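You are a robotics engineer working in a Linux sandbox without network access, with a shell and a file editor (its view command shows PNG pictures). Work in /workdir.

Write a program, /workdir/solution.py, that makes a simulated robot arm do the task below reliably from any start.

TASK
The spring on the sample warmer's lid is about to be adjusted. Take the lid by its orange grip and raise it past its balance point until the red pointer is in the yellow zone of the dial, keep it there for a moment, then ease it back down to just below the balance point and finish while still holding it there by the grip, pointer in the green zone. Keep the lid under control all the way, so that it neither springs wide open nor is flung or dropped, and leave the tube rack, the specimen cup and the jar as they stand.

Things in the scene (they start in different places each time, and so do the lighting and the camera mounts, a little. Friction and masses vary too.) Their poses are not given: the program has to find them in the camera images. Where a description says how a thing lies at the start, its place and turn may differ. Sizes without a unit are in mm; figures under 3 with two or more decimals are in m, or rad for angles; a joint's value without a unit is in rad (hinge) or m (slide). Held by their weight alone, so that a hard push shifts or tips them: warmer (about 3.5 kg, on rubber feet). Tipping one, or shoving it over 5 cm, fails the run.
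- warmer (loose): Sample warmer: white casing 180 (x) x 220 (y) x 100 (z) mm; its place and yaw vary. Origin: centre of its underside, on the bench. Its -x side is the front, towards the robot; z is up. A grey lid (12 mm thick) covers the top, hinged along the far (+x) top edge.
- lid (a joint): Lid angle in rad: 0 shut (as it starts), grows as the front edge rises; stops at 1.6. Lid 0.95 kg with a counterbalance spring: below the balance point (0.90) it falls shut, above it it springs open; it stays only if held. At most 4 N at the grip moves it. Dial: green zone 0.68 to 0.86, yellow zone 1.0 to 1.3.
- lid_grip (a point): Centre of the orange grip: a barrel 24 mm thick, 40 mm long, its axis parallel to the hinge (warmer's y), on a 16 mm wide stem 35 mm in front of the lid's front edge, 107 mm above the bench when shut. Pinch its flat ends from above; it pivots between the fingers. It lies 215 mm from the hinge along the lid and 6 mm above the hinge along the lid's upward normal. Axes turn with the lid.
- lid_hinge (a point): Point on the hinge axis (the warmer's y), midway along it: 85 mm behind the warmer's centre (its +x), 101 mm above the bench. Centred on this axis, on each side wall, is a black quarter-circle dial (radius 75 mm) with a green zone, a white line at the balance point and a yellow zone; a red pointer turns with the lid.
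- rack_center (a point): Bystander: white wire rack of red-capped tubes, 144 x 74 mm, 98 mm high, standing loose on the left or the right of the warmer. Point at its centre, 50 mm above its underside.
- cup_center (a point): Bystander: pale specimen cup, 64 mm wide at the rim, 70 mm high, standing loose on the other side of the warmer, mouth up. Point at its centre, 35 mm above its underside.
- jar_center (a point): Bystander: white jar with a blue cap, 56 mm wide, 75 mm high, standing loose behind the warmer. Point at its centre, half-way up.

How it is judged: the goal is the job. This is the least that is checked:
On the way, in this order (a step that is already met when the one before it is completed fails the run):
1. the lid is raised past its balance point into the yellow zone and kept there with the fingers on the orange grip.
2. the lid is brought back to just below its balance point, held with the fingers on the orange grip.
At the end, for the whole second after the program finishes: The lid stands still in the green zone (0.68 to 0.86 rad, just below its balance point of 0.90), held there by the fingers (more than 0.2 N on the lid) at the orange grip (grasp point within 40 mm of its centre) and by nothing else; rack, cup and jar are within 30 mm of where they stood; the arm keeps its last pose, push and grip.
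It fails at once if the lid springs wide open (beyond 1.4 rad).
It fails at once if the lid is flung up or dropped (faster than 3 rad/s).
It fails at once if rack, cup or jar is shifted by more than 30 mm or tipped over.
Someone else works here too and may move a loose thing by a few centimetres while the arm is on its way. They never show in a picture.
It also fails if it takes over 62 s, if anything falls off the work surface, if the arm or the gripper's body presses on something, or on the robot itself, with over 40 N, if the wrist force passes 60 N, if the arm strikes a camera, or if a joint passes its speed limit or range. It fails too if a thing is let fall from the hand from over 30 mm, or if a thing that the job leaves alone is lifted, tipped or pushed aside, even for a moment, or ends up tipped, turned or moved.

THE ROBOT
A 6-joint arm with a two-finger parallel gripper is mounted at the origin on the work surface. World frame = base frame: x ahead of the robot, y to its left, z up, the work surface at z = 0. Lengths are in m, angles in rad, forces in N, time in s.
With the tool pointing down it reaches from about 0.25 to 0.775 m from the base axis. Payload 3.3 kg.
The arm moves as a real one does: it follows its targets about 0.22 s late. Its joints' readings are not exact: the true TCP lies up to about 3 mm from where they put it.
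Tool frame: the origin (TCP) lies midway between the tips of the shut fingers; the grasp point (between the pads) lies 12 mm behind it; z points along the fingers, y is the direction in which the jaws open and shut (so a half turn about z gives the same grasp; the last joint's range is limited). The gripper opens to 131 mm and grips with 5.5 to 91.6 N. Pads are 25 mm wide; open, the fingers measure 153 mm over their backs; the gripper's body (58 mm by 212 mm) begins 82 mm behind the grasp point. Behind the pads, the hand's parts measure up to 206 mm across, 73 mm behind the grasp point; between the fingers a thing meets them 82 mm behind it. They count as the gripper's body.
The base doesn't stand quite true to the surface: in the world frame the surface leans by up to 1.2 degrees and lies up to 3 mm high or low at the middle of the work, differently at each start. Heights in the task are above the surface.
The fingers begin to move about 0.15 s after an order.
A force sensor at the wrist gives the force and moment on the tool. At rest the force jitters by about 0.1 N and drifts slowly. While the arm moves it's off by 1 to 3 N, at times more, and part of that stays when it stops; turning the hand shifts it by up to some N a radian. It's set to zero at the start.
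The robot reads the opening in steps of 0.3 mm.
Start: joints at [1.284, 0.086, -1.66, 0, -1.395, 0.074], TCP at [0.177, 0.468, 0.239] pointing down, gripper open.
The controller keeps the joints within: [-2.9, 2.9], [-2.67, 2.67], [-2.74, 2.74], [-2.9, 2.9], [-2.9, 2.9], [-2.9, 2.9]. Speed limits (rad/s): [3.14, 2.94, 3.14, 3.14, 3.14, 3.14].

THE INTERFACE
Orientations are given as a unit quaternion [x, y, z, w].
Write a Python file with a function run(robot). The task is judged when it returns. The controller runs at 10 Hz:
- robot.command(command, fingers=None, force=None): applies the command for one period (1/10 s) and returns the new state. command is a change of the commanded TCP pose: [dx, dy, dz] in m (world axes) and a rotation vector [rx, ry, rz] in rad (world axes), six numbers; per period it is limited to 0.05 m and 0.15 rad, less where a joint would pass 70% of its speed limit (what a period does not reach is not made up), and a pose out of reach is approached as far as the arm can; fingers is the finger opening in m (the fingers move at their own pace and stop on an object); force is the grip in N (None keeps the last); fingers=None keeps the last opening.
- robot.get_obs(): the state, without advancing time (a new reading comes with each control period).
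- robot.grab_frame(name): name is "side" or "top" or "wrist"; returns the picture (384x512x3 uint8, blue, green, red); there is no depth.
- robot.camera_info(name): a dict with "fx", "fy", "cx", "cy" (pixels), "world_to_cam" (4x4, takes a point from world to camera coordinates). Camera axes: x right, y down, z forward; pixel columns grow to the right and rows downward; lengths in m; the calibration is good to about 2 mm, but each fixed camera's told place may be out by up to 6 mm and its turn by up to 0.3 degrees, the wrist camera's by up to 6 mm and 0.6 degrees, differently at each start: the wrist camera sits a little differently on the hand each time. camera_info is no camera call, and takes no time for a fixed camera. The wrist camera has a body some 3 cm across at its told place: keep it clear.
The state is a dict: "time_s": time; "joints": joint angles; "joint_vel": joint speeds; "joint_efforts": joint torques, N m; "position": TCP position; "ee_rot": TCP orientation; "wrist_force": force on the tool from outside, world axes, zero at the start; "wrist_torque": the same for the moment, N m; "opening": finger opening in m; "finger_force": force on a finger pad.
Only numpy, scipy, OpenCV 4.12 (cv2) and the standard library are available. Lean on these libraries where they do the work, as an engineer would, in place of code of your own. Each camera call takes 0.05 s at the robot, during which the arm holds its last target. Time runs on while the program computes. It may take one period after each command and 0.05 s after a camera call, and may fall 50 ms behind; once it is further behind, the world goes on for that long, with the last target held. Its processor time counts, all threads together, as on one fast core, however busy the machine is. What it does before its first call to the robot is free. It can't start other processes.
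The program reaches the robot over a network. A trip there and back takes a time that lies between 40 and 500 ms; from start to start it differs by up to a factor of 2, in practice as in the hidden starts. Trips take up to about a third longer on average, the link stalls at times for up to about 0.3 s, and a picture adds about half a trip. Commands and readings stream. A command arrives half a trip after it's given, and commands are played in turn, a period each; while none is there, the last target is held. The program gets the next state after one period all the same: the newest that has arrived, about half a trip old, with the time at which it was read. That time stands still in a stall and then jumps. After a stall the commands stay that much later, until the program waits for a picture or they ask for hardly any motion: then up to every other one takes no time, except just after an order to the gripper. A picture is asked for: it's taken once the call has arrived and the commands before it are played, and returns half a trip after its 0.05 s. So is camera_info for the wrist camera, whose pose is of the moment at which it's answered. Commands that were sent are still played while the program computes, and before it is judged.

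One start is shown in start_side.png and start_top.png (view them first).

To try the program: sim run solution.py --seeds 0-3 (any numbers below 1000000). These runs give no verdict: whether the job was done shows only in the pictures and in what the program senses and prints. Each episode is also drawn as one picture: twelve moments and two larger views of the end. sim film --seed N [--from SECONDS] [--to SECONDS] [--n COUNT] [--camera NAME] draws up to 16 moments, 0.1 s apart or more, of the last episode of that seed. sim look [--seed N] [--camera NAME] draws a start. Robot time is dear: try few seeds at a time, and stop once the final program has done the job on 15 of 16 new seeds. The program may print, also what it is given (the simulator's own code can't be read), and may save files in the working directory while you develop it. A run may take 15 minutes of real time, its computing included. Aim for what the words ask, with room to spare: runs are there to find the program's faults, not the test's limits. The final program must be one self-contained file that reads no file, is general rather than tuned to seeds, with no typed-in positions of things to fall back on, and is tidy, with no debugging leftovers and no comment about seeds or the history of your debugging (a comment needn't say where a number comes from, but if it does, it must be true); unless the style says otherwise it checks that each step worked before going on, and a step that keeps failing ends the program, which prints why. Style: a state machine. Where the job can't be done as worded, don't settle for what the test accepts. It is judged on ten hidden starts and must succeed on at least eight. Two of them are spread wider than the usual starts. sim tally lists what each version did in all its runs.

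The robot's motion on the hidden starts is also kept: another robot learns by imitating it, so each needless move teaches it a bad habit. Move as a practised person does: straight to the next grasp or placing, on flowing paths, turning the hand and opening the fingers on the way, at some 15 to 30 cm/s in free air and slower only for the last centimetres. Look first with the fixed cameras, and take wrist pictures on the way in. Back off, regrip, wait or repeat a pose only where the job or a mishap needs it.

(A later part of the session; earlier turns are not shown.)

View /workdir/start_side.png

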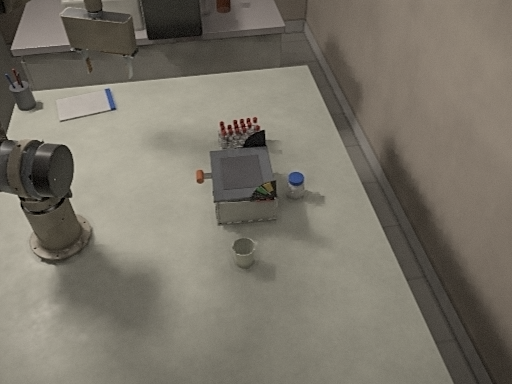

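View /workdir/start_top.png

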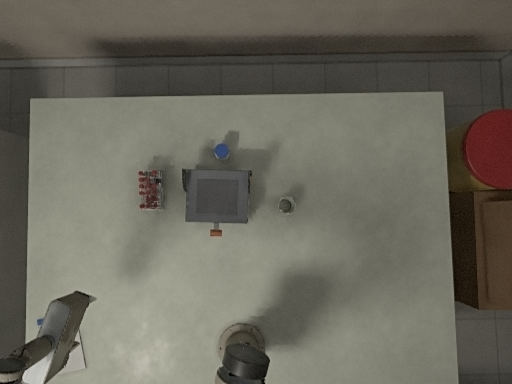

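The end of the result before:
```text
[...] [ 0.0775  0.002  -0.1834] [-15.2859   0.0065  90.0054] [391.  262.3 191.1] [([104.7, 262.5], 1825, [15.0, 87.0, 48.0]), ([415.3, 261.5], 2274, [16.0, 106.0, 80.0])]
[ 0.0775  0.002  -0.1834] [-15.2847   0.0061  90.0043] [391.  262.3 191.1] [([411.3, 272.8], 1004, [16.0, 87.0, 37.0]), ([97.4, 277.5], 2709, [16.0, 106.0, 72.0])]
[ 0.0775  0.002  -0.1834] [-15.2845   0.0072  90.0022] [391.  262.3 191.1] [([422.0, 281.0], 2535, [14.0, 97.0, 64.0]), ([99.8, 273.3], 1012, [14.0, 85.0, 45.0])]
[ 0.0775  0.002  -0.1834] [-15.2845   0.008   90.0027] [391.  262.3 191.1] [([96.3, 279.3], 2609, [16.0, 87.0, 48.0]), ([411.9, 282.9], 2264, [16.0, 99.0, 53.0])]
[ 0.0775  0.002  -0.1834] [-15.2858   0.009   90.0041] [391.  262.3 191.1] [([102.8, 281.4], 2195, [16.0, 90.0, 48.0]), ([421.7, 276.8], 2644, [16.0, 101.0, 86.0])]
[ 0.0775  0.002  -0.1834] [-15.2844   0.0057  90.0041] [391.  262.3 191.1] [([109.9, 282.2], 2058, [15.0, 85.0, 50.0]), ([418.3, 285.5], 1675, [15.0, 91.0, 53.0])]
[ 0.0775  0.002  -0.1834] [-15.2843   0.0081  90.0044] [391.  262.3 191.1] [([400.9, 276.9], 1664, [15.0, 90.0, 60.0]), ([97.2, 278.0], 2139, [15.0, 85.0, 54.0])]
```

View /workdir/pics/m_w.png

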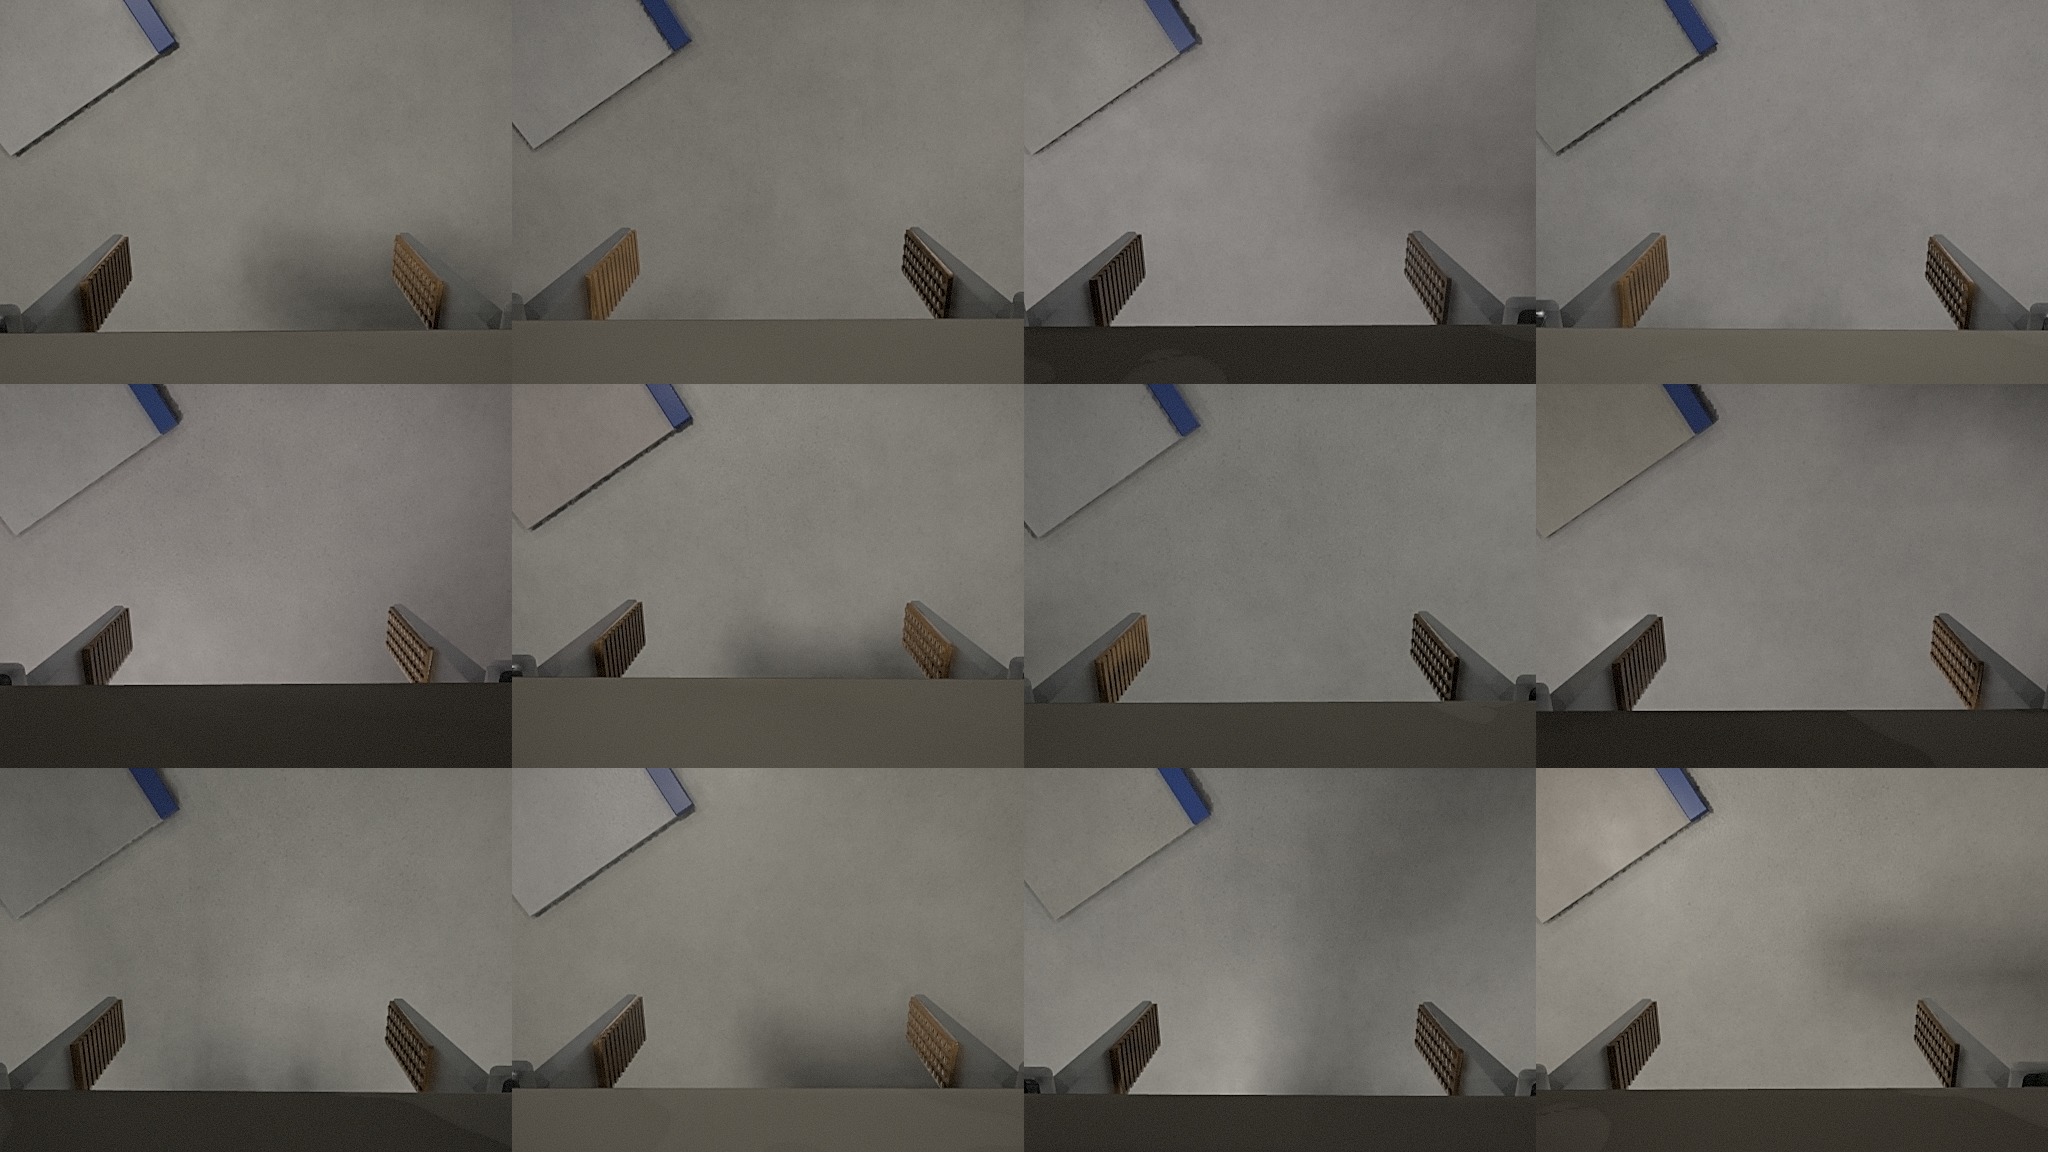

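```bash
cd /workdir; cat > v0.py <<'E'
import numpy as np, cv2, pickle, time
from scipy.spatial.transform import Rotation as R
from scipy.ndimage import map_coordinates as mc
def proj(c,P):
    T=c['world_to_cam'];p=P@T[:3,:3].T+T[:3,3];return p[...,:2]/p[...,2:]*c['fx']+[c['cx'],c['cy']]
def back(c,uv,z):
    T=np.linalg.inv(c['world_to_cam']);d=T[:3,:3]@[(uv[0]-c['cx'])/c['fx'],(uv[1]-c['cy'])/c['fx'],1];return T[:3,3]+d*(z-T[2,3])/d[2]
def coarse(im,c):
    h=cv2.cvtColor(im,cv2.COLOR_BGR2HSV); m=cv2.inRange(h,(6,90,50),(17,255,255))
    k,l,s,cc=cv2.connectedComponentsWithStats(m)
    C=[(s[j,4],back(c,cc[j],.107)) for j in range(1,k) if 25<s[j,4]<130]
    g=max([x for x in C if abs(x[1][1])<.4 and .25<x[1][0]<.75],key=lambda x:x[0])[1]
    G=cv2.GaussianBlur(im.astype(np.float32).mean(2),(0,0),1.2);gx=cv2.Sobel(G,-1,1,0);gy=cv2.Sobel(G,-1,0,1)
    K=np.array([[.035,-.11,.006],[.035,.11,.006],[.215,.11,.006],[.215,-.11,.006]])
    E=np.array([np.linspace(K[i],K[(i+1)%4],20) for i in range(4)])
    best=[]
    for y in np.arange(-1.3,1.3,.01):
        u=proj(c,E@R.from_euler('z',y).as_matrix().T+g);t=u[:,-1]-u[:,0];t/=np.linalg.norm(t,axis=1)[:,None]
        q=[u[...,1],u[...,0]]
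        best.append((np.sqrt(abs(mc(gx,q,order=1)*t[:,1:]-mc(gy,q,order=1)*t[:,:1])).mean(),y))
    return g,max(best)[1]
def run(robot):
    o=robot.get_obs(); d={'obs':o}
    for n in ['top','side','wrist']: d[n]=(robot.grab_frame(n),robot.camera_info(n))
    g,y=coarse(*d['top']);print(g,y)
    p0=o['position'];r0=R.from_quat(o['ee_rot']);r1=R.from_euler('z',y)*R.from_euler('x',np.pi);rv=(r1*r0.inv()).as_rotvec()
    p1=g+[0,0,.05];pm=p1+[0,0,.1];s0=0;pp=p0;L=[]
    for t in np.linspace(0,1,33)[1:]:
        s=t*t*(3-2*t);p=(1-s)**2*p0+2*s*(1-s)*pm+s*s*p1
        L.append(robot.command(np.r_[p-pp,rv*(s-s0)],fingers=.09));pp=p;s0=s
    d['h']=[]
    for i in range(2):
        im=robot.grab_frame('wrist');o=robot.get_obs();d['h'].append((im,o));print(o['time_s'],o['position']-p1,o['wrist_force'])
    d['top2']=robot.grab_frame('top');d['side2']=robot.grab_frame('side');d['L']=L
    pickle.dump(d,open('d/h%d.pkl'%time.time_ns(),'wb'))
E
sim run v0.py --seeds 4-9; python3 - <<'E'
import pickle,glob,cv2,numpy as np
D=[pickle.load(open(f,'rb')) for f in sorted(glob.glob('d/h*.pkl'))]
cv2.imwrite('pics/m_w.png',np.vstack([np.hstack([d['h'][0][0] for d in D[i:i+3]]) for i in (0,3)]+[np.hstack([d['side2']//2+d['side'][0]//2 for d in D[i:i+3]]) for i in (0,3)]))
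E
```

View /workdir/pics/m_w.png

```text
seed 4: ran (8.03 s)
  peaks (forces smoothed over 0.04 s; joint_speed as a share of its limit): {'wrist_N': 0.81, 'joint_speed': 0.24}
  printed:
    [0.43244974 0.02843178 0.107     ] -0.19999999999999907
    5.275 [0.00020592 0.00050551 0.00154957] [0.42377063 0.4555595  0.33189226]
    5.7333 [0.00015527 0.00027987 0.00051541] [0.48852056 0.67619387 0.24997311]
seed 5: ran (6.93 s)
  peaks (forces smoothed over 0.04 s; joint_speed as a share of its limit): {'wrist_N': 0.95, 'joint_speed': 0.26}
  printed:
    [0.50446252 0.01354645 0.107     ] 0.1000000000000012
    4.6917 [0.00027669 0.00047603 0.00198026] [ 0.76383633 -0.17991697  0.08288395]
    4.9667 [0.00023981 0.0003079  0.00076376] [ 0.48136968 -0.19060324  0.15736135]
seed 6: ran (7.92 s)
  peaks (forces smoothed over 0.04 s; joint_speed as a share of its limit): {'wrist_N': 0.8, 'joint_speed': 0.26}
  printed:
    [0.47551904 0.00614105 0.107     ] 0.020000000000001128
    5.2333 [0.00022093 0.00043102 0.00129583] [-0.11154378 -0.49433767 -0.23000442]
    5.5917 [0.00015637 0.00031487 0.00054637] [-0.15748489 -0.38998074  0.4195099 ]
seed 7: ran (6.96 s)
  peaks (forces smoothed over 0.04 s; joint_speed as a share of its limit): {'wrist_N': 0.64, 'joint_speed': 0.17}
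  printed:
    [0.42966486 0.16167424 0.107     ] -0.5699999999999994
    4.6333 [-0.00026552 -0.00011184  0.00295873] [-0.34826863  0.08452533  0.03498816]
    4.95 [ 0.00016211 -0.00015886  0.00073922] [-0.09585015 -0.33799615  0.44212116]
seed 8: ran (7.59 s)
  peaks (forces smoothed over 0.04 s; joint_speed as a share of its limit): {'wrist_N': 1.7, 'joint_speed': 0.22}
  printed:
    [0.42671085 0.06067026 0.107     ] -0.2499999999999991
    5.0 [-0.00024227  0.00038633  0.00180853] [-0.32164552  1.0288742  -0.00727874]
    5.4167 [6.84968476e-05 4.30894143e-04 5.41320647e-04] [-0.04410937  0.72285229  0.21603868]
seed 9: ran (6.61 s)
  peaks (forces smoothed over 0.04 s; joint_speed as a share of its limit): {'wrist_N': 1.05, 'joint_speed': 0.41}
  printed:
    [ 0.40540427 -0.19976967  0.107     ] 0.4100000000000015
    4.3917 [ 8.19026972e-04 -5.89287750e-06  2.60431788e-03] [-0.44537057 -0.09038296 -0.14845748]
    4.6667 [3.26833448e-04 7.09242627e-06 8.65779594e-04] [-0.38837551 -0.28065365  0.03578503]
seed 4 drawn, picture: /workdir/pics/film_18_4.png
seed 5 drawn, picture: /workdir/pics/film_18_5.png
seed 6 drawn, picture: /workdir/pics/film_18_6.png
seed 7 drawn, picture: /workdir/pics/film_18_7.png
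seed 8 drawn, picture: /workdir/pics/film_18_8.png
seed 9 drawn, picture: /workdir/pics/film_18_9.png
6 run
```

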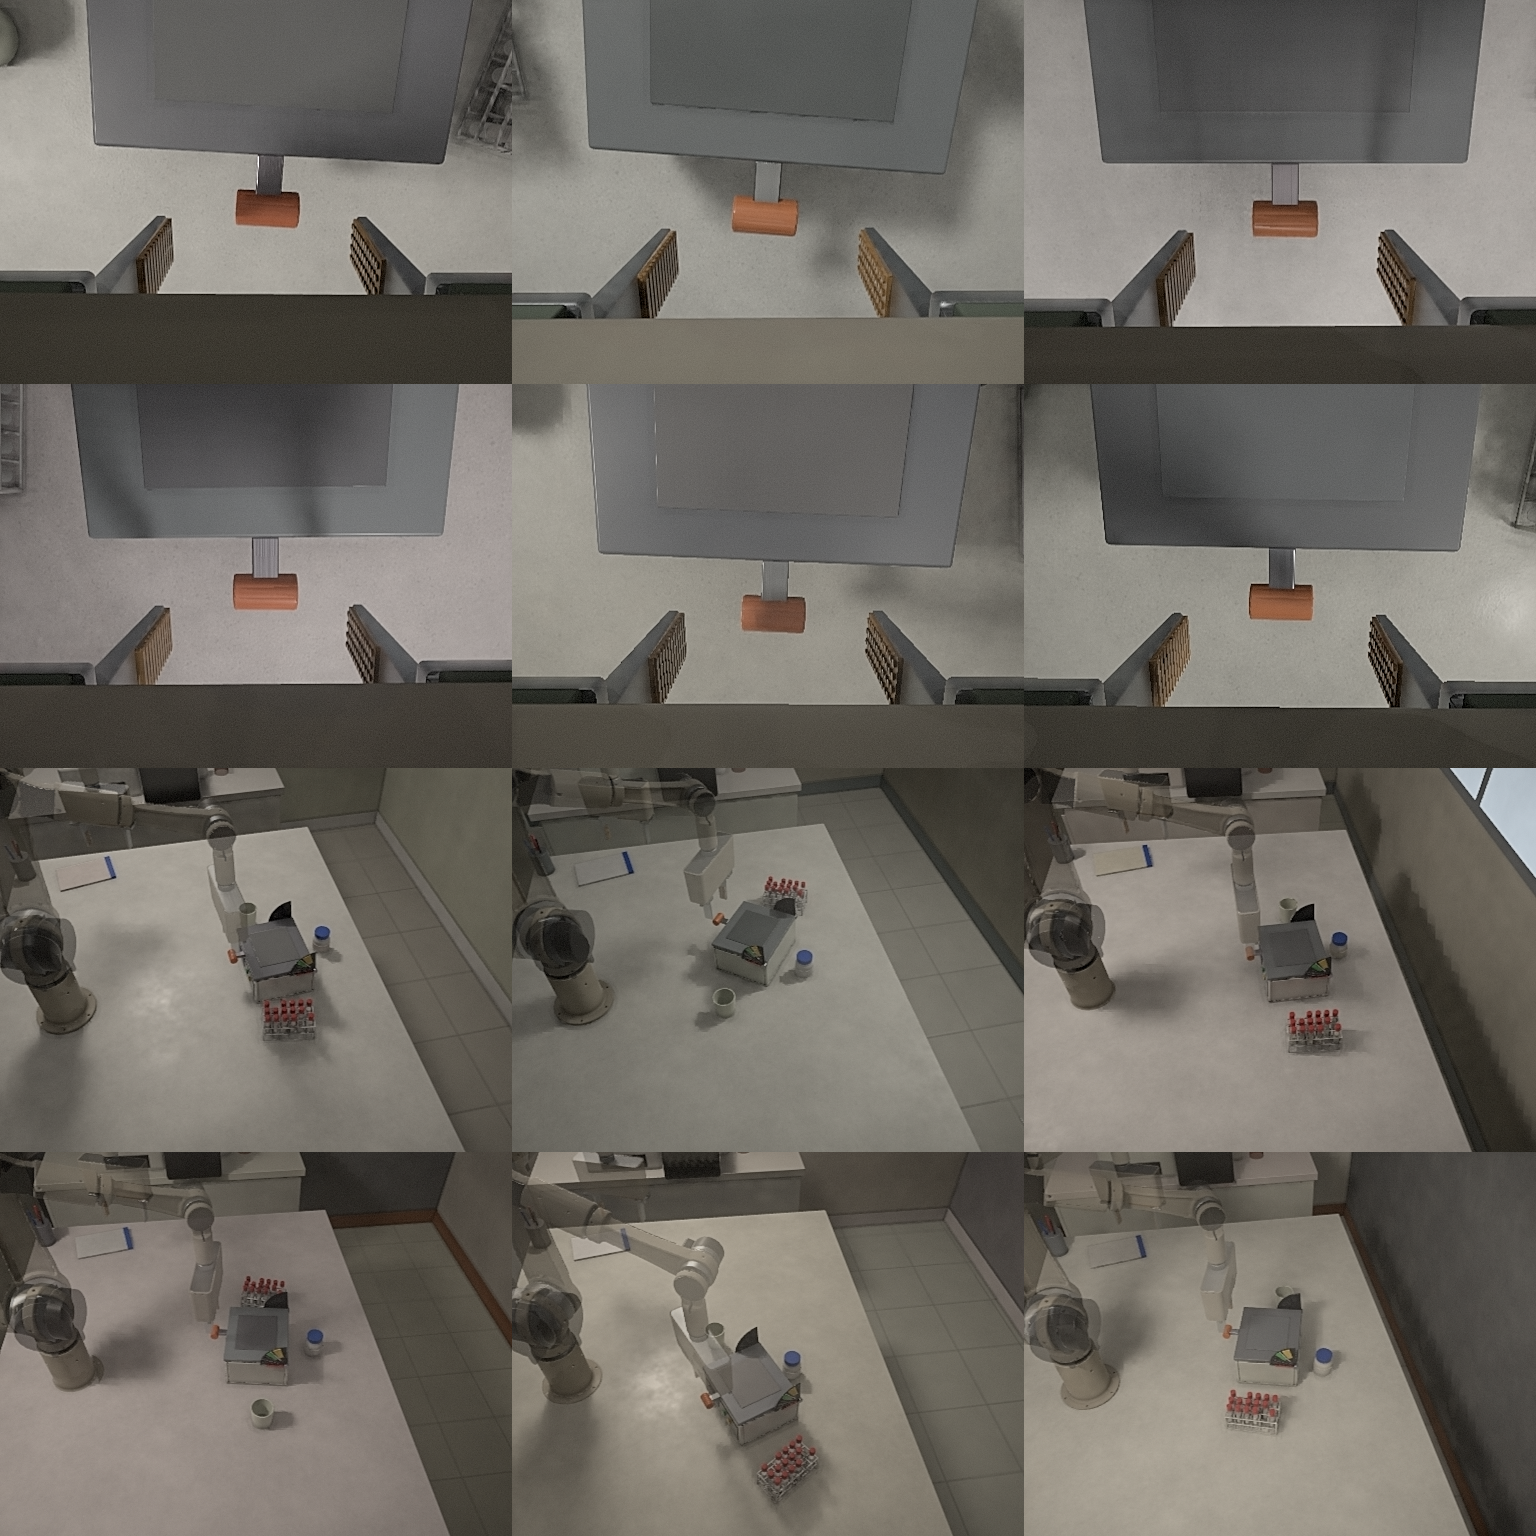

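```bash
cd /workdir; cat > f.py <<'E'
import pickle,glob,cv2,numpy as np
from v0 import *
from scipy.optimize import least_squares
np.set_printoptions(precision=4,suppress=True,linewidth=200)
D=[pickle.load(open(f,'rb')) for f in sorted(glob.glob('d/h*.pkl'))]
def TT(o):
    T=np.eye(4);T[:3,:3]=R.from_quat(o['ee_rot']).as_matrix();T[:3,3]=o['position'];return T
def fit(im,fn,x,reaches):
    G=cv2.GaussianBlur(im.astype(np.float32).mean(2),(0,0),1)
    for r in reaches:
        u=fn(x);t=u[:,-1]-u[:,0];t/=np.linalg.norm(t,axis=1)[:,None];n=np.c_[t[:,1],-t[:,0]][:,None]
        s=np.arange(-r,r+.1,.25);q=u[:,:,None]+n[:,:,None]*s[:,None]
        g=abs(np.gradient(mc(G,[q[...,1],q[...,0]],order=3,mode='nearest'),axis=-1));tg=u+n*s[g.argmax(-1)][...,None]
        res=least_squares(lambda x:((fn(x)-tg)*n).sum(-1).ravel(),x,loss='cauchy',f_scale=max(r/6,.5),x_scale=.01);x=res.x
    return x,np.mean(abs(res.fun)<1)
out=[]
for d in D:
    im,c=d['wrist'];H=c['world_to_cam']@TT(d['obs']);ct=dict(c,world_to_cam=H)
    def pads(x,w):
        E=[]
        for s in(-1,1):
            E+=[np.linspace([.011,s*w,0],[-.011,s*w,0],12),np.linspace([-.0125,s*w,-.002],[-.0125,s*w,-.02],12)]
        return proj(ct,np.array(E)+x)
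    x,q=fit(im,lambda x:pads(x,.0655),np.array([-.004,0.001,0]),[16,10,5,3]);print('pad',x,q)
    v=im.copy()
    for p in pads(x,.0655).reshape(-1,2): v[int(round(p[1])),int(round(p[0]))]=(0,255,0)
    out.append(cv2.resize(np.hstack([v[200:330,70:150],v[200:330,370:450]]),None,fx=4,fy=4,interpolation=cv2.INTER_NEAREST))
    im,o=d['h'][1]
    print('   ',*fit(im,lambda x:pads(x,o['opening']/2),x,[5,3]),o['opening'])
    S=np.eye(4);S[:3,3]=x
    cw=dict(c,world_to_cam=H@S@np.linalg.inv(TT(o)))
    h=cv2.cvtColor(im,cv2.COLOR_BGR2HSV); m=cv2.inRange(h,(3,100,50),(14,255,255));k,l,s,cc=cv2.connectedComponentsWithStats(m);j=1+s[1:,4].argmax()
    g=back(cw,cc[j],.107);g0,y=coarse(*d['top'])
    def lid(x,c,g,L=.11):
        f,w,dy,y=x[:4]
        E=[np.linspace([f,-.1,.006],[f,.1,.006],20),np.linspace([.05,w+dy,.006],[L,w+dy,.006],20),np.linspace([.05,-w+dy,.006],[L,-w+dy,.006],20)]
        if len(x)>4:E.append(np.linspace([x[4],-.1,.006],[x[4],.1,.006],20))
        return proj(c,np.array(E)@R.from_euler('z',y).as_matrix().T+g)
    print('  wr',g,g-g0,*fit(im,lambda x:lid(x,cw,g),np.array([.04,.11,0,y]),[20,10,5,3]),s[j],np.percentile(h[l==j],[5,50,95],axis=0).T.ravel())
    print('  top',*fit(d['top'][0],lambda x:lid(x,d['top'][1],g0,.14),np.array([.04,.11,0,y,.22]),[4,3,2]))
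cv2.imwrite('pics/z.png',np.vstack([np.hstack(out[:3]),np.hstack(out[3:])]))
E
python3 f.py
```

View /workdir/pics/z.png

```text
pad [0.0039 0.0017 0.    ] 0.8125
    [0.004  0.0018 0.0001] 0.8541666666666666 0.090117
  wr [0.5022 0.0106 0.107 ] [-0.0022 -0.0029  0.    ] [0.0361 0.1049 0.0006 0.062 ] 0.9166666666666666 [ 235  192   64   36 2059] [  8.    9.    9.  127.9 149.  167.   66.  114.  151. ]
  top [0.0312 0.1052 0.0022 0.0606 0.2197] 0.85
pad [-0.0013 -0.0013 -0.0043] 0.6458333333333334
    [-0.0006 -0.0009 -0.0051] 0.8125 0.090117
  wr [0.4295 0.1647 0.107 ] [-0.0002  0.003   0.    ] [ 0.0362  0.1056  0.001  -0.6185] 0.7833333333333333 [ 220  199   67   40 2240] [ 10.    11.    11.   116.95 136.   150.   110.   156.   169.  ]
  top [ 0.0363  0.1064  0.0019 -0.6116  0.2187] 0.975
pad [ 0.0005  0.0028 -0.0096] 0.7916666666666666
    [-0.0005  0.0022 -0.0074] 0.8125 0.090117
  wr [0.4729 0.0084 0.107 ] [-0.0026  0.0023  0.    ] [0.0361 0.1048 0.0002 0.0411] 0.9666666666666667 [ 227  202   67   36 2107] [ 10.  10.  11. 110. 140. 159.  72. 118. 150.]
  top [ 0.0346  0.1092 -0.0006  0.0459  0.2211] 0.825
pad [ 0.0018  0.0015 -0.0017] 0.8541666666666666
    [0.0009 0.0005 0.0019] 0.8125 0.090117
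  wr [0.4328 0.0271 0.107 ] [ 0.0003 -0.0013  0.    ] [ 0.0361  0.1048 -0.0005 -0.1708] 0.9333333333333333 [ 232  191   65   36 2118] [  7.     8.     8.   109.   126.   138.    82.85 150.   173.  ]
  top [ 0.0353  0.1075 -0.002  -0.1813  0.2158] 0.875
pad [-0.0005  0.0027 -0.0038] 0.7708333333333334
    [ 0.0001  0.0029 -0.0041] 0.8125 0.090117
  wr [ 0.3956 -0.2035  0.107 ] [-0.0098 -0.0037  0.    ] [0.0366 0.1054 0.0007 0.38  ] 0.9333333333333333 [ 231  212   64   37 2010] [  9.  10.  10. 106. 116. 127.  89. 106. 133.]
  top [0.0346 0.1056 0.0031 0.3828 0.2203] 0.9875
pad [-0.0016 -0.0016 -0.0038] 0.8541666666666666
    [-0.0016 -0.0017 -0.003 ] 0.875 0.090117
  wr [0.4236 0.0617 0.107 ] [-0.0031  0.0011  0.    ] [ 0.0364  0.105  -0.0006 -0.2457] 0.9833333333333333 [ 225  203   64   36 2102] [ 10.  10.  11. 122. 142. 159.  70. 136. 156.]
  top [ 0.0355  0.1091  0.0013 -0.2332  0.2178] 0.8875
```

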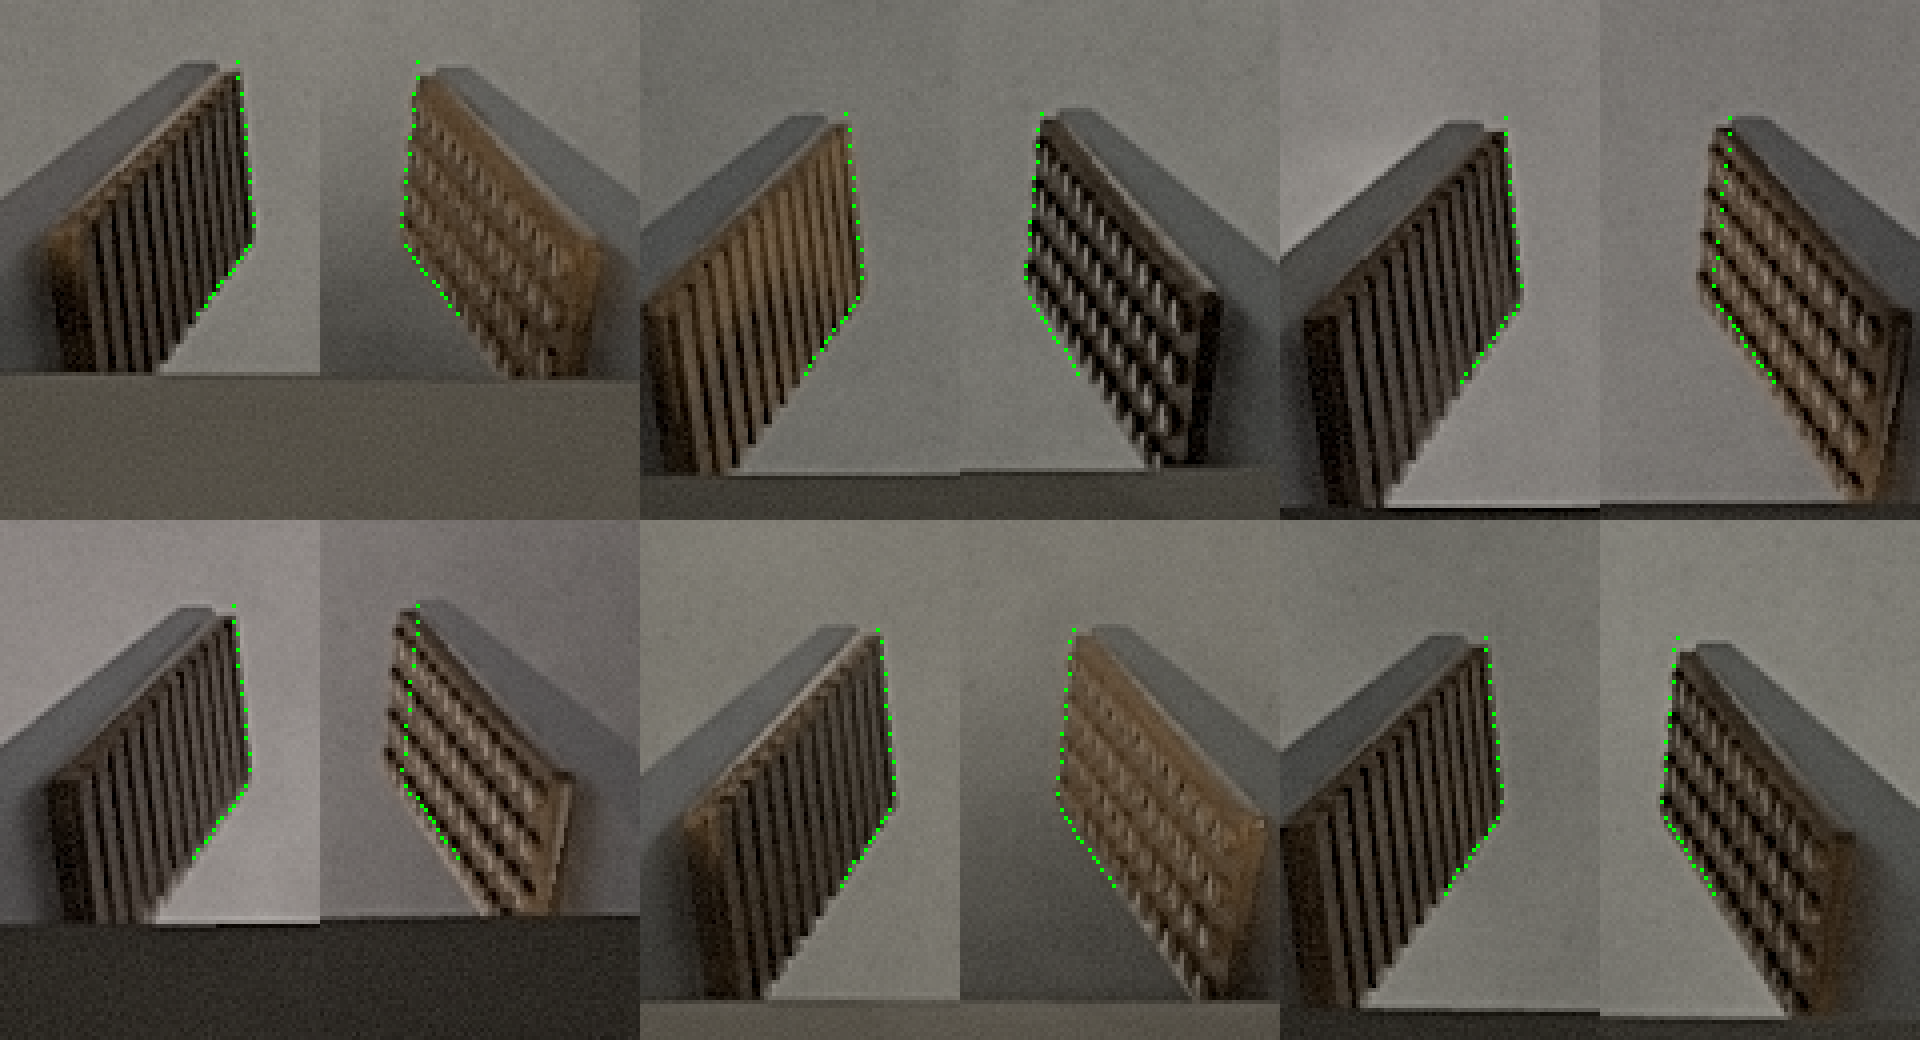

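```bash
cd /workdir; cat > solution.py <<'E'
"""Raise the sample warmer's lid into the yellow zone, then hold it in the green zone.

A state machine:  LOOK -> APPROACH -> AIM -> DESCEND -> PINCH -> RAISE -> DWELL -> LOWER -> HOLD.
A blocked descent or a bad pinch goes through BACK_OFF to AIM again.

The hand points down throughout and the barrel of the grip pivots between the pads.
"Grip frame": origin at the centre of the grip with the lid shut, axes those of the warmer.
"""
from collections import Counter
from dataclasses import dataclass, replace
from enum import Enum, auto

import cv2
import numpy as np
from scipy.interpolate import BPoly
from scipy.ndimage import map_coordinates
from scipy.optimize import least_squares
from scipy.spatial.transform import Rotation

# The warmer (m, rad).
GRIP_HEIGHT = 0.107
GRIP_LENGTH = 0.040
GRIP_THICKNESS = 0.024
HINGE = np.array([0.215, 0.0, -0.006])  # grip frame, as are the lid's measures
LID_FRONT, LID_BACK, LID_HALF_WIDTH, LID_TOP = 0.035, 0.218, 0.105, 0.006
YELLOW_ZONE, YELLOW_ANGLE = (1.0, 1.3), 1.15
GREEN_ZONE, GREEN_ANGLE = (0.68, 0.86), 0.78

# The robot and its motion (m, rad, s, N).
PERIOD = 0.1
UP = np.array([0.0, 0.0, 1.0])
REACH = (0.25, 0.775)
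GRASP_POINT = np.array([0.0, 0.0, -0.012])  # tool frame
PAD_HALF_WIDTH = 0.0125
HOVER = 0.062  # height of the grasp point over the grip for the wrist picture
READY_OPENING = 0.080
PINCH_FORCE = 18.0
TRAVEL_SPEED, DESCENT_SPEED, TURN_SPEED = 0.28, 0.08, 0.9
RAMP_TIME = 0.5
RAISE_SPEED, LOWER_SPEED = 0.7, 0.4  # of the lid, rad/s
DWELL_TIME = 1.2
BUMP_FORCE = 8.0
JAM_FORCE = 30.0
YIELD_DEADBAND, YIELD_GAIN, YIELD_STEP, YIELD_LIMIT = 2.5, 6e-5, 4e-4, 0.012
MAX_TRIES = 3


class Failure(Exception):
    """The job cannot go on; the message says why."""


# ---------------------------------------------------------------- geometry

@dataclass(frozen=True)
class Camera:
    """Pinhole camera; `pose` takes camera coordinates to those of a reference frame."""
    focal: np.ndarray
    centre: np.ndarray
    pose: np.ndarray

    @classmethod
    def from_info(cls, info):
        return cls(np.array([info["fx"], info["fy"]]), np.array([info["cx"], info["cy"]]),
                   np.linalg.inv(info["world_to_cam"]))

    def moved(self, transform):
        return replace(self, pose=transform @ self.pose)

    def local(self, points):
        return (points - self.pose[:3, 3]) @ self.pose[:3, :3]

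    def project(self, points):
        local = self.local(points)
        return local[..., :2] / local[..., 2:] * self.focal + self.centre

    def on_plane(self, pixel, z):
        ray = self.pose[:3, :3] @ np.append((pixel - self.centre) / self.focal, 1.0)
        return self.pose[:3, 3] + ray * (z - self.pose[2, 3]) / ray[2]

    def pixels_per_metre(self, point):
        return self.focal[0] / self.local(point)[2]


@dataclass(frozen=True)
class Warmer:
    """Pose of the grip frame in the world."""
    grip: np.ndarray
    yaw: float

    @property
    def rotation(self):
        return Rotation.from_rotvec(self.yaw * UP)

    @property
    def hand_rotation(self):
        """Fingers down, jaws along the barrel, wrist camera over the lid."""
        return self.rotation * Rotation.from_euler("x", np.pi)

    def to_world(self, points):
        return points @ self.rotation.as_matrix().T + self.grip

    def grip_at(self, angle):
        return self.to_world(HINGE - Rotation.from_euler("y", angle).apply(HINGE))

    def tangent_at(self, angle):
        return (self.rotation * Rotation.from_euler("y", angle)).apply(UP)

    def lid_angle(self, grip):
        arm = self.rotation.inv().apply(grip - self.grip) - HINGE
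        return np.arctan2(arm[2], -arm[0]) - np.arctan2(-HINGE[2], HINGE[0])


def tool_pose(state):
    pose = np.eye(4)
    pose[:3, :3] = Rotation.from_quat(state["ee_rot"]).as_matrix()
    pose[:3, 3] = state["position"]
    return pose


def progress(cruise_time):
    """Share of a move done after each period: a steady speed with smooth ramps added."""
    cruise = np.ones(max(1, int(np.ceil(cruise_time / PERIOD))))
    speed = np.convolve(cruise, np.hanning(round(RAMP_TIME / PERIOD) + 3)[1:-1])
    return np.cumsum(speed) / speed.sum()


# ------------------------------------------------------------------ vision

def edge_points(segments):
    return np.array([np.linspace(start, end, 20) for start, end in segments])


def lid_edges(side_end, with_back):
    """Outline of the shut lid's top in the grip frame, the sides up to x = `side_end`."""
    inner = LID_HALF_WIDTH - 0.008
    across = [LID_FRONT, LID_BACK] if with_back else [LID_FRONT]
    return edge_points(
        [((x, -inner, LID_TOP), (x, inner, LID_TOP)) for x in across]
        + [((LID_FRONT + 0.008, y, LID_TOP), (side_end, y, LID_TOP))
           for y in (-LID_HALF_WIDTH, LID_HALF_WIDTH)])


def pad_edges(opening):
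    """Outline of the pads along the gap, in the tool frame; normals point into the pads."""
    x, y = PAD_HALF_WIDTH, opening / 2
    return edge_points([((-0.8 * x, -y, 0), (0.5 * x, -y, 0)), ((-x, -y, -0.016), (-x, -y, -0.002)),
                        ((0.5 * x, y, 0), (-0.8 * x, y, 0)), ((-x, y, -0.002), (-x, y, -0.016))])


class EdgeImage:
    """Fits projected straight edges, shaped (edge, point, 2), to a picture."""
    STEP = 0.5  # pixels
    CLEAR_EDGE = 3.0  # grey levels per pixel

    def __init__(self, picture):
        self.channels = cv2.split(cv2.GaussianBlur(picture.astype(np.float32), (0, 0), 1.0))

    def scan(self, edges, reach):
        """The edges' normals, offsets along them, and the colour gradient at these offsets."""
        along = edges[..., -1:, :] - edges[..., :1, :]
        normals = along[..., ::-1] * [1, -1] / np.linalg.norm(along, axis=-1, keepdims=True)
        offsets = np.arange(-reach, reach + self.STEP / 2, self.STEP)
        pixels = edges[..., None, :] + normals[..., None, :] * offsets[:, None]
        colours = [map_coordinates(channel, [pixels[..., 1], pixels[..., 0]], order=1, mode="nearest")
                   for channel in self.channels]
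        gradient = np.sqrt(np.mean(np.gradient(colours, self.STEP, axis=-1) ** 2, axis=0))
        return normals, offsets, gradient

    def best(self, candidates, reach):
        """Index of the set of edges that the picture supports best."""
        gradient = self.scan(candidates, reach)[2]
        return np.sqrt(gradient.mean(axis=-2).max(axis=-1)).sum(axis=-1).argmax()

    def fit(self, model, params, reaches, first_edge=False):
        """Fit `model(params)`; also returns the share of its points that lie on an edge.

        Each point goes to the strongest edge in reach, or to the first clear one along its normal.
        """
        for reach in reaches:
            edges = model(params)
            normals, offsets, gradient = self.scan(edges, reach)
            if first_edge:
                gradient = (gradient[..., :-1] > self.CLEAR_EDGE) & (np.diff(gradient) < 0)
            found = edges + normals * offsets[gradient.argmax(axis=-1)][..., None]
            result = least_squares(lambda p: ((model(p) - found) * normals).sum(axis=-1).ravel(),
                                   params, loss="cauchy", f_scale=max(reach / 6, 0.5),
                                   x_scale=0.01, ftol=1e-3, max_nfev=15)
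            params = result.x
        return params, np.mean(np.abs(result.fun) < 1.0)


def orange_mask(picture):
    return cv2.inRange(cv2.cvtColor(picture, cv2.COLOR_BGR2HSV), (5, 85, 45), (14, 255, 255))


def grip_candidates(picture, camera):
    """World places of the orange blobs within reach that are about as large as the grip."""
    _, _, stats, centroids = cv2.connectedComponentsWithStats(orange_mask(picture))
    found = []
    for area, centroid in zip(stats[1:, cv2.CC_STAT_AREA], centroids[1:]):
        if area < 15:
            continue
        place = camera.on_plane(centroid, GRIP_HEIGHT)
        size = area / (GRIP_LENGTH * GRIP_THICKNESS * camera.pixels_per_metre(place) ** 2)
        if 0.3 < size < 1.8 and REACH[0] < np.hypot(*place[:2]) < REACH[1]:
            found.append((abs(np.log(size)), place))
    return [place for _, place in sorted(found, key=lambda entry: entry[0])]


def find_warmer(picture, camera):
    """From a fixed camera: an orange blob with the lid's outline beside it, or None."""
    image, outline = EdgeImage(picture), lid_edges(0.14, with_back=True)

    def model(p):
        return camera.project(Warmer(np.array([p[0], p[1], GRIP_HEIGHT]), p[2]).to_world(outline))

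    for place in grip_candidates(picture, camera):
        guesses = [np.append(place[:2], yaw) for yaw in np.arange(-1.4, 1.4, 0.04)]
        guess = guesses[image.best(np.array([model(p) for p in guesses]), 1.0)]
        p, support = image.fit(model, guess, (3, 3))
        if support > 0.65 and np.linalg.norm(p[:2] - place[:2]) < 0.010:
            return Warmer(np.append(p[:2], GRIP_HEIGHT), p[2])
    return None


def refine_warmer(picture, camera, rough_yaw):
    """From the wrist camera over the grip, or None. The lid's apparent width gives the height."""
    image, outline = EdgeImage(picture), lid_edges(0.10, with_back=False)

    def model(p):
        return camera.project(Warmer(p[:3], p[3]).to_world(outline))

    for place in grip_candidates(picture, camera):
        guesses = [np.append(place, rough_yaw + turn) for turn in np.arange(-0.4, 0.41, 0.04)]
        guess = guesses[image.best(np.array([model(p) for p in guesses]), 10.0)]
        p, support = image.fit(model, guess, (16, 8, 4))
        if support > 0.65 and np.linalg.norm(p[:3] - place) < 0.018:
            return Warmer(p[:3], p[3])
    return None


def calibrate_wrist(picture, camera, opening):
    """The wrist camera (tool frame) shifted so that it sees the pads where they are, or None."""
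    outline = pad_edges(opening)
    shift, support = EdgeImage(picture).fit(lambda s: camera.project(outline - s), np.zeros(3),
                                            (24, 12, 6), first_edge=True)
    if support < 0.5 or np.linalg.norm(shift) > 0.014:
        return None
    transform = np.eye(4)
    transform[:3, 3] = shift
    return camera.moved(transform)


def grip_offset_in_hand(picture, camera):
    """How far across the pads the grip is from the grasp point; infinite if it is not seen."""
    y = 0.35 * GRIP_LENGTH
    corners = GRASP_POINT + [(-0.03, -y, 0), (0.03, -y, 0), (0.03, y, 0), (-0.03, y, 0)]
    gap = np.zeros(picture.shape[:2], np.uint8)
    cv2.fillConvexPoly(gap, camera.project(corners).round().astype(np.int32), 255)
    pixels = np.argwhere(orange_mask(picture) & gap)[:, ::-1]
    if len(pixels) < 0.25 * 2 * y * GRIP_THICKNESS * camera.pixels_per_metre(GRASP_POINT) ** 2:
        return np.inf
    return camera.on_plane(pixels.mean(axis=0), GRASP_POINT[2])[0]


# ------------------------------------------------------------------ motion

class Arm:
    """Commands the grasp point in world coordinates and keeps track of the commanded pose."""

    def __init__(self, robot):
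        self.robot = robot
        self.tcp = np.array(self.state["position"])
        self.rotation = Rotation.from_quat(self.state["ee_rot"])

    @property
    def state(self):
        return self.robot.get_obs()

    @property
    def force(self):
        return np.array(self.state["wrist_force"])

    @property
    def target(self):
        return self.tcp + self.rotation.apply(GRASP_POINT)

    @property
    def grasp_point(self):
        return (tool_pose(self.state) @ np.append(GRASP_POINT, 1.0))[:3]

    def step(self, point, rotation, fingers=None, force=None):
        tcp = point - rotation.apply(GRASP_POINT)
        turn = (rotation * self.rotation.inv()).as_rotvec()
        self.robot.command(np.concatenate([tcp - self.tcp, turn]), fingers=fingers, force=force)
        self.tcp, self.rotation = tcp, rotation

    def wait(self, duration):
        for _ in range(round(duration / PERIOD)):
            self.step(self.target, self.rotation)

    def glide(self, controls, rotation, speed, fingers=None):
        """Follow a Bezier curve to the last control point, turning on the way. False on a bump."""
        curve = BPoly(np.array([self.target, *controls])[:, None], [0, 1])
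        knots = np.linspace(0, 1, 200)
        lengths = np.append(0, np.cumsum(np.linalg.norm(np.diff(curve(knots), axis=0), axis=1)))
        start, start_force = self.rotation, self.force
        turn = (rotation * start.inv()).as_rotvec()
        for share in progress(max(lengths[-1] / speed, np.linalg.norm(turn) / TURN_SPEED)):
            point = curve(np.interp(share * lengths[-1], lengths, knots))
            self.step(point, Rotation.from_rotvec(share * turn) * start, fingers)
            fingers = None
            if (self.force - start_force)[2] > BUMP_FORCE:
                return False
        return True


# ----------------------------------------------------------- state machine

class State(Enum):
    LOOK = auto()
    APPROACH = auto()
    AIM = auto()
    DESCEND = auto()
    PINCH = auto()
    BACK_OFF = auto()
    RAISE = auto()
    DWELL = auto()
    LOWER = auto()
    HOLD = auto()
    DONE = auto()


class LidJob:
    """One method per state; each checks its own result and returns the next state."""

    def __init__(self, robot):
        self.robot = robot
        self.arm = Arm(robot)
        self.wrist = None  # the wrist camera, in the tool frame
        self.warmer = None
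        self.free_force = np.zeros(3)  # force reading with nothing touched
        self.give = np.zeros(3)  # how far the hand has yielded from the ideal arc
        self.setbacks = Counter()

    def run(self):
        handlers = {
            State.LOOK: self.look, State.APPROACH: self.approach, State.AIM: self.aim,
            State.DESCEND: self.descend, State.PINCH: self.pinch, State.BACK_OFF: self.back_off,
            State.RAISE: self.raise_lid, State.DWELL: self.dwell, State.LOWER: self.lower_lid,
            State.HOLD: self.hold,
        }
        state = State.LOOK
        try:
            while state is not State.DONE:
                state = handlers[state]()
        except Failure as failure:
            print(f"Stopped in {state.name}: {failure}")

    def retry(self, state, reason):
        self.setbacks[reason] += 1
        if self.setbacks[reason] >= MAX_TRIES:
            raise Failure(f"{reason} ({MAX_TRIES} tries)")
        print(f"Trying again from {state.name}: {reason}")
        return state

    def look(self):
        for name in ("top", "side"):
            camera = Camera.from_info(self.robot.camera_info(name))
            self.warmer = find_warmer(self.robot.grab_frame(name), camera)
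            if self.warmer is not None:
                break
        else:
            return self.retry(State.LOOK, "the fixed cameras do not show the warmer")
        if self.wrist is None:
            told = Camera.from_info(self.robot.camera_info("wrist"))
            on_hand = told.moved(np.linalg.inv(tool_pose(self.arm.state)))
            self.wrist = calibrate_wrist(self.robot.grab_frame("wrist"), on_hand,
                                         self.arm.state["opening"])
        if self.wrist is None:
            return self.retry(State.LOOK, "the wrist camera does not show the pads")
        return State.APPROACH

    def approach(self):
        hover = self.warmer.grip + HOVER * UP
        lift = min(0.10, 0.25 * np.linalg.norm(hover - self.arm.target))
        if not self.arm.glide([hover + lift * UP, hover], self.warmer.hand_rotation, TRAVEL_SPEED,
                              fingers=READY_OPENING):
            return self.retry(State.BACK_OFF, "the hand met something on the way in")
        return State.AIM

    def aim(self):
        picture = self.robot.grab_frame("wrist")
        warmer = refine_warmer(picture, self.wrist.moved(tool_pose(self.arm.state)), self.warmer.yaw)
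        if warmer is None:
            return self.retry(State.LOOK, "the wrist camera does not show the grip and the lid")
        self.warmer = warmer
        self.free_force = self.arm.force
        return State.DESCEND

    def descend(self):
        grip = self.warmer.grip
        above = np.append(grip[:2], self.arm.target[2])
        controls = [above - 0.005 * UP, above - 0.010 * UP, grip]
        if not self.arm.glide(controls, self.warmer.hand_rotation, DESCENT_SPEED):
            return self.retry(State.BACK_OFF, "the fingers met something on the way down")
        return State.PINCH

    def pinch(self):
        self.give = np.zeros(3)
        self.arm.step(self.arm.target, self.arm.rotation, fingers=0.0, force=PINCH_FORCE)
        if not self.grip_between_pads(tolerance=0.007):
            return self.retry(State.BACK_OFF, "the grip is not between the pads")
        for _ in range(round(2.5 / PERIOD)):
            if self.pinching():
                return State.RAISE
            self.follow_arc(0.0)
        return self.retry(State.BACK_OFF, "the fingers did not shut on the grip's ends")

    def back_off(self):
        above = np.append(self.arm.target[:2], max(self.arm.grasp_point[2] + 0.02,
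                                                   self.warmer.grip[2] + HOVER))
        self.arm.step(self.arm.grasp_point, self.arm.rotation, fingers=READY_OPENING)
        self.arm.wait(0.4)
        self.arm.glide([above], self.arm.rotation, TRAVEL_SPEED / 2)
        self.arm.wait(0.2)
        return State.AIM

    def raise_lid(self):
        self.swing(0.0, YELLOW_ANGLE, RAISE_SPEED)
        return State.DWELL

    def dwell(self):
        self.arm.wait(DWELL_TIME)
        self.confirm_held("yellow", YELLOW_ZONE)
        return State.LOWER

    def lower_lid(self):
        self.swing(YELLOW_ANGLE, GREEN_ANGLE, LOWER_SPEED)
        return State.HOLD

    def hold(self):
        self.arm.wait(0.4)
        self.confirm_held("green", GREEN_ZONE)
        return State.DONE

    def pinching(self):
        state = self.arm.state
        return abs(state["opening"] - GRIP_LENGTH) < 0.004 and state["finger_force"] > PINCH_FORCE / 3

    def grip_between_pads(self, tolerance):
        return abs(grip_offset_in_hand(self.robot.grab_frame("wrist"), self.wrist)) < tolerance

    def follow_arc(self, angle):
        """One period towards the lid angle, yielding to forces across the grip's path."""
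        force, tangent = self.arm.force - self.free_force, self.warmer.tangent_at(angle)
        strain = force - (force @ tangent) * tangent
        size = np.linalg.norm(strain)
        if size > YIELD_DEADBAND:
            step = min(YIELD_GAIN * (size - YIELD_DEADBAND), YIELD_STEP)
            self.give = np.clip(self.give + step * strain / size, -YIELD_LIMIT, YIELD_LIMIT)
        self.arm.step(self.warmer.grip_at(angle) + self.give, self.warmer.hand_rotation)

    def swing(self, start, end, speed):
        for share in progress(abs(end - start) / speed):
            self.follow_arc(start + share * (end - start))
            if self.arm.state["opening"] < 0.75 * GRIP_LENGTH:
                raise Failure("the grip slipped out of the fingers")
            if np.linalg.norm(self.arm.force - self.free_force) > JAM_FORCE:
                raise Failure("the lid does not follow the hand")

    def confirm_held(self, colour, zone):
        if not (self.grip_between_pads(tolerance=PAD_HALF_WIDTH) and self.pinching()):
            raise Failure("the grip is no longer held between the pads")
        angle = self.warmer.lid_angle(self.arm.grasp_point)
        if not zone[0] < angle < zone[1]:
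            raise Failure(f"the lid stands at {angle:.2f} rad, outside the {colour} zone")
        print(f"Lid held in the {colour} zone at {angle:.2f} rad")


def run(robot):
    LidJob(robot).run()
E
cat > t.py <<'E'
import pickle,glob,time
from solution import *
np.set_printoptions(precision=4,suppress=True,linewidth=200)
of=EdgeImage.fit
def f(*a,**k):
    r=of(*a,**k);print('[%.2f]'%r[1],end='');return r
EdgeImage.fit=f
for fn in sorted(glob.glob('d/[ph]*.pkl')):
    d=pickle.load(open(fn,'rb'))
    for n in('top','side'):
        t=time.time();w=find_warmer(d[n][0],Camera.from_info(d[n][1]));print(n,w and np.r_[w.grip[:2],w.yaw],'%dms'%(1e3*(time.time()-t)),end=' ')
        if n=='top':w0=w
    c=Camera.from_info(d['wrist'][1]).moved(np.linalg.inv(tool_pose(d['obs'])));k=calibrate_wrist(d['wrist'][0],c,d['obs']['opening']);print(k and k.pose[:3,3]-c.pose[:3,3])
    for im,o in d.get('h',[]):
        t=time.time();w=refine_warmer(im,k.moved(tool_pose(o)),w0.yaw);print('    ',w,time.time()-t)
E
python3 t.py
```

```text
[0.74]top [0.5048 0.0146 0.0732] 15ms [0.66]side [0.5035 0.0125 0.0718] 12ms [0.94][-0.0036 -0.0016 -0.0004]
[0.93]     Warmer(grip=array([0.5033, 0.011 , 0.1052]), yaw=np.float64(0.05122063589865815)) 0.015720129013061523
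[0.92]     Warmer(grip=array([0.5036, 0.0112, 0.1073]), yaw=np.float64(0.06186554143024123)) 0.01365971565246582
[0.96]top [ 0.4313  0.1624 -0.6094] 12ms [0.53]side None 11ms [0.80][0.0009 0.0012 0.004 ]
[0.78]     Warmer(grip=array([0.432 , 0.1642, 0.1055]), yaw=np.float64(-0.6351027287253397)) 0.014627695083618164
[0.78]     Warmer(grip=array([0.4311, 0.1649, 0.1087]), yaw=np.float64(-0.6183038557890252)) 0.013426780700683594
[0.57]top None 10ms [0.61]side None 8ms [0.78][ 0.0007 -0.0019  0.0068]
Traceback (most recent call last):
  File "/workdir/t.py", line 15, in <module>
    t=time.time();w=refine_warmer(im,k.moved(tool_pose(o)),w0.yaw);print('    ',w,time.time()-t)
                                                           ^^^^^^
AttributeError: 'NoneType' object has no attribute 'yaw'
```

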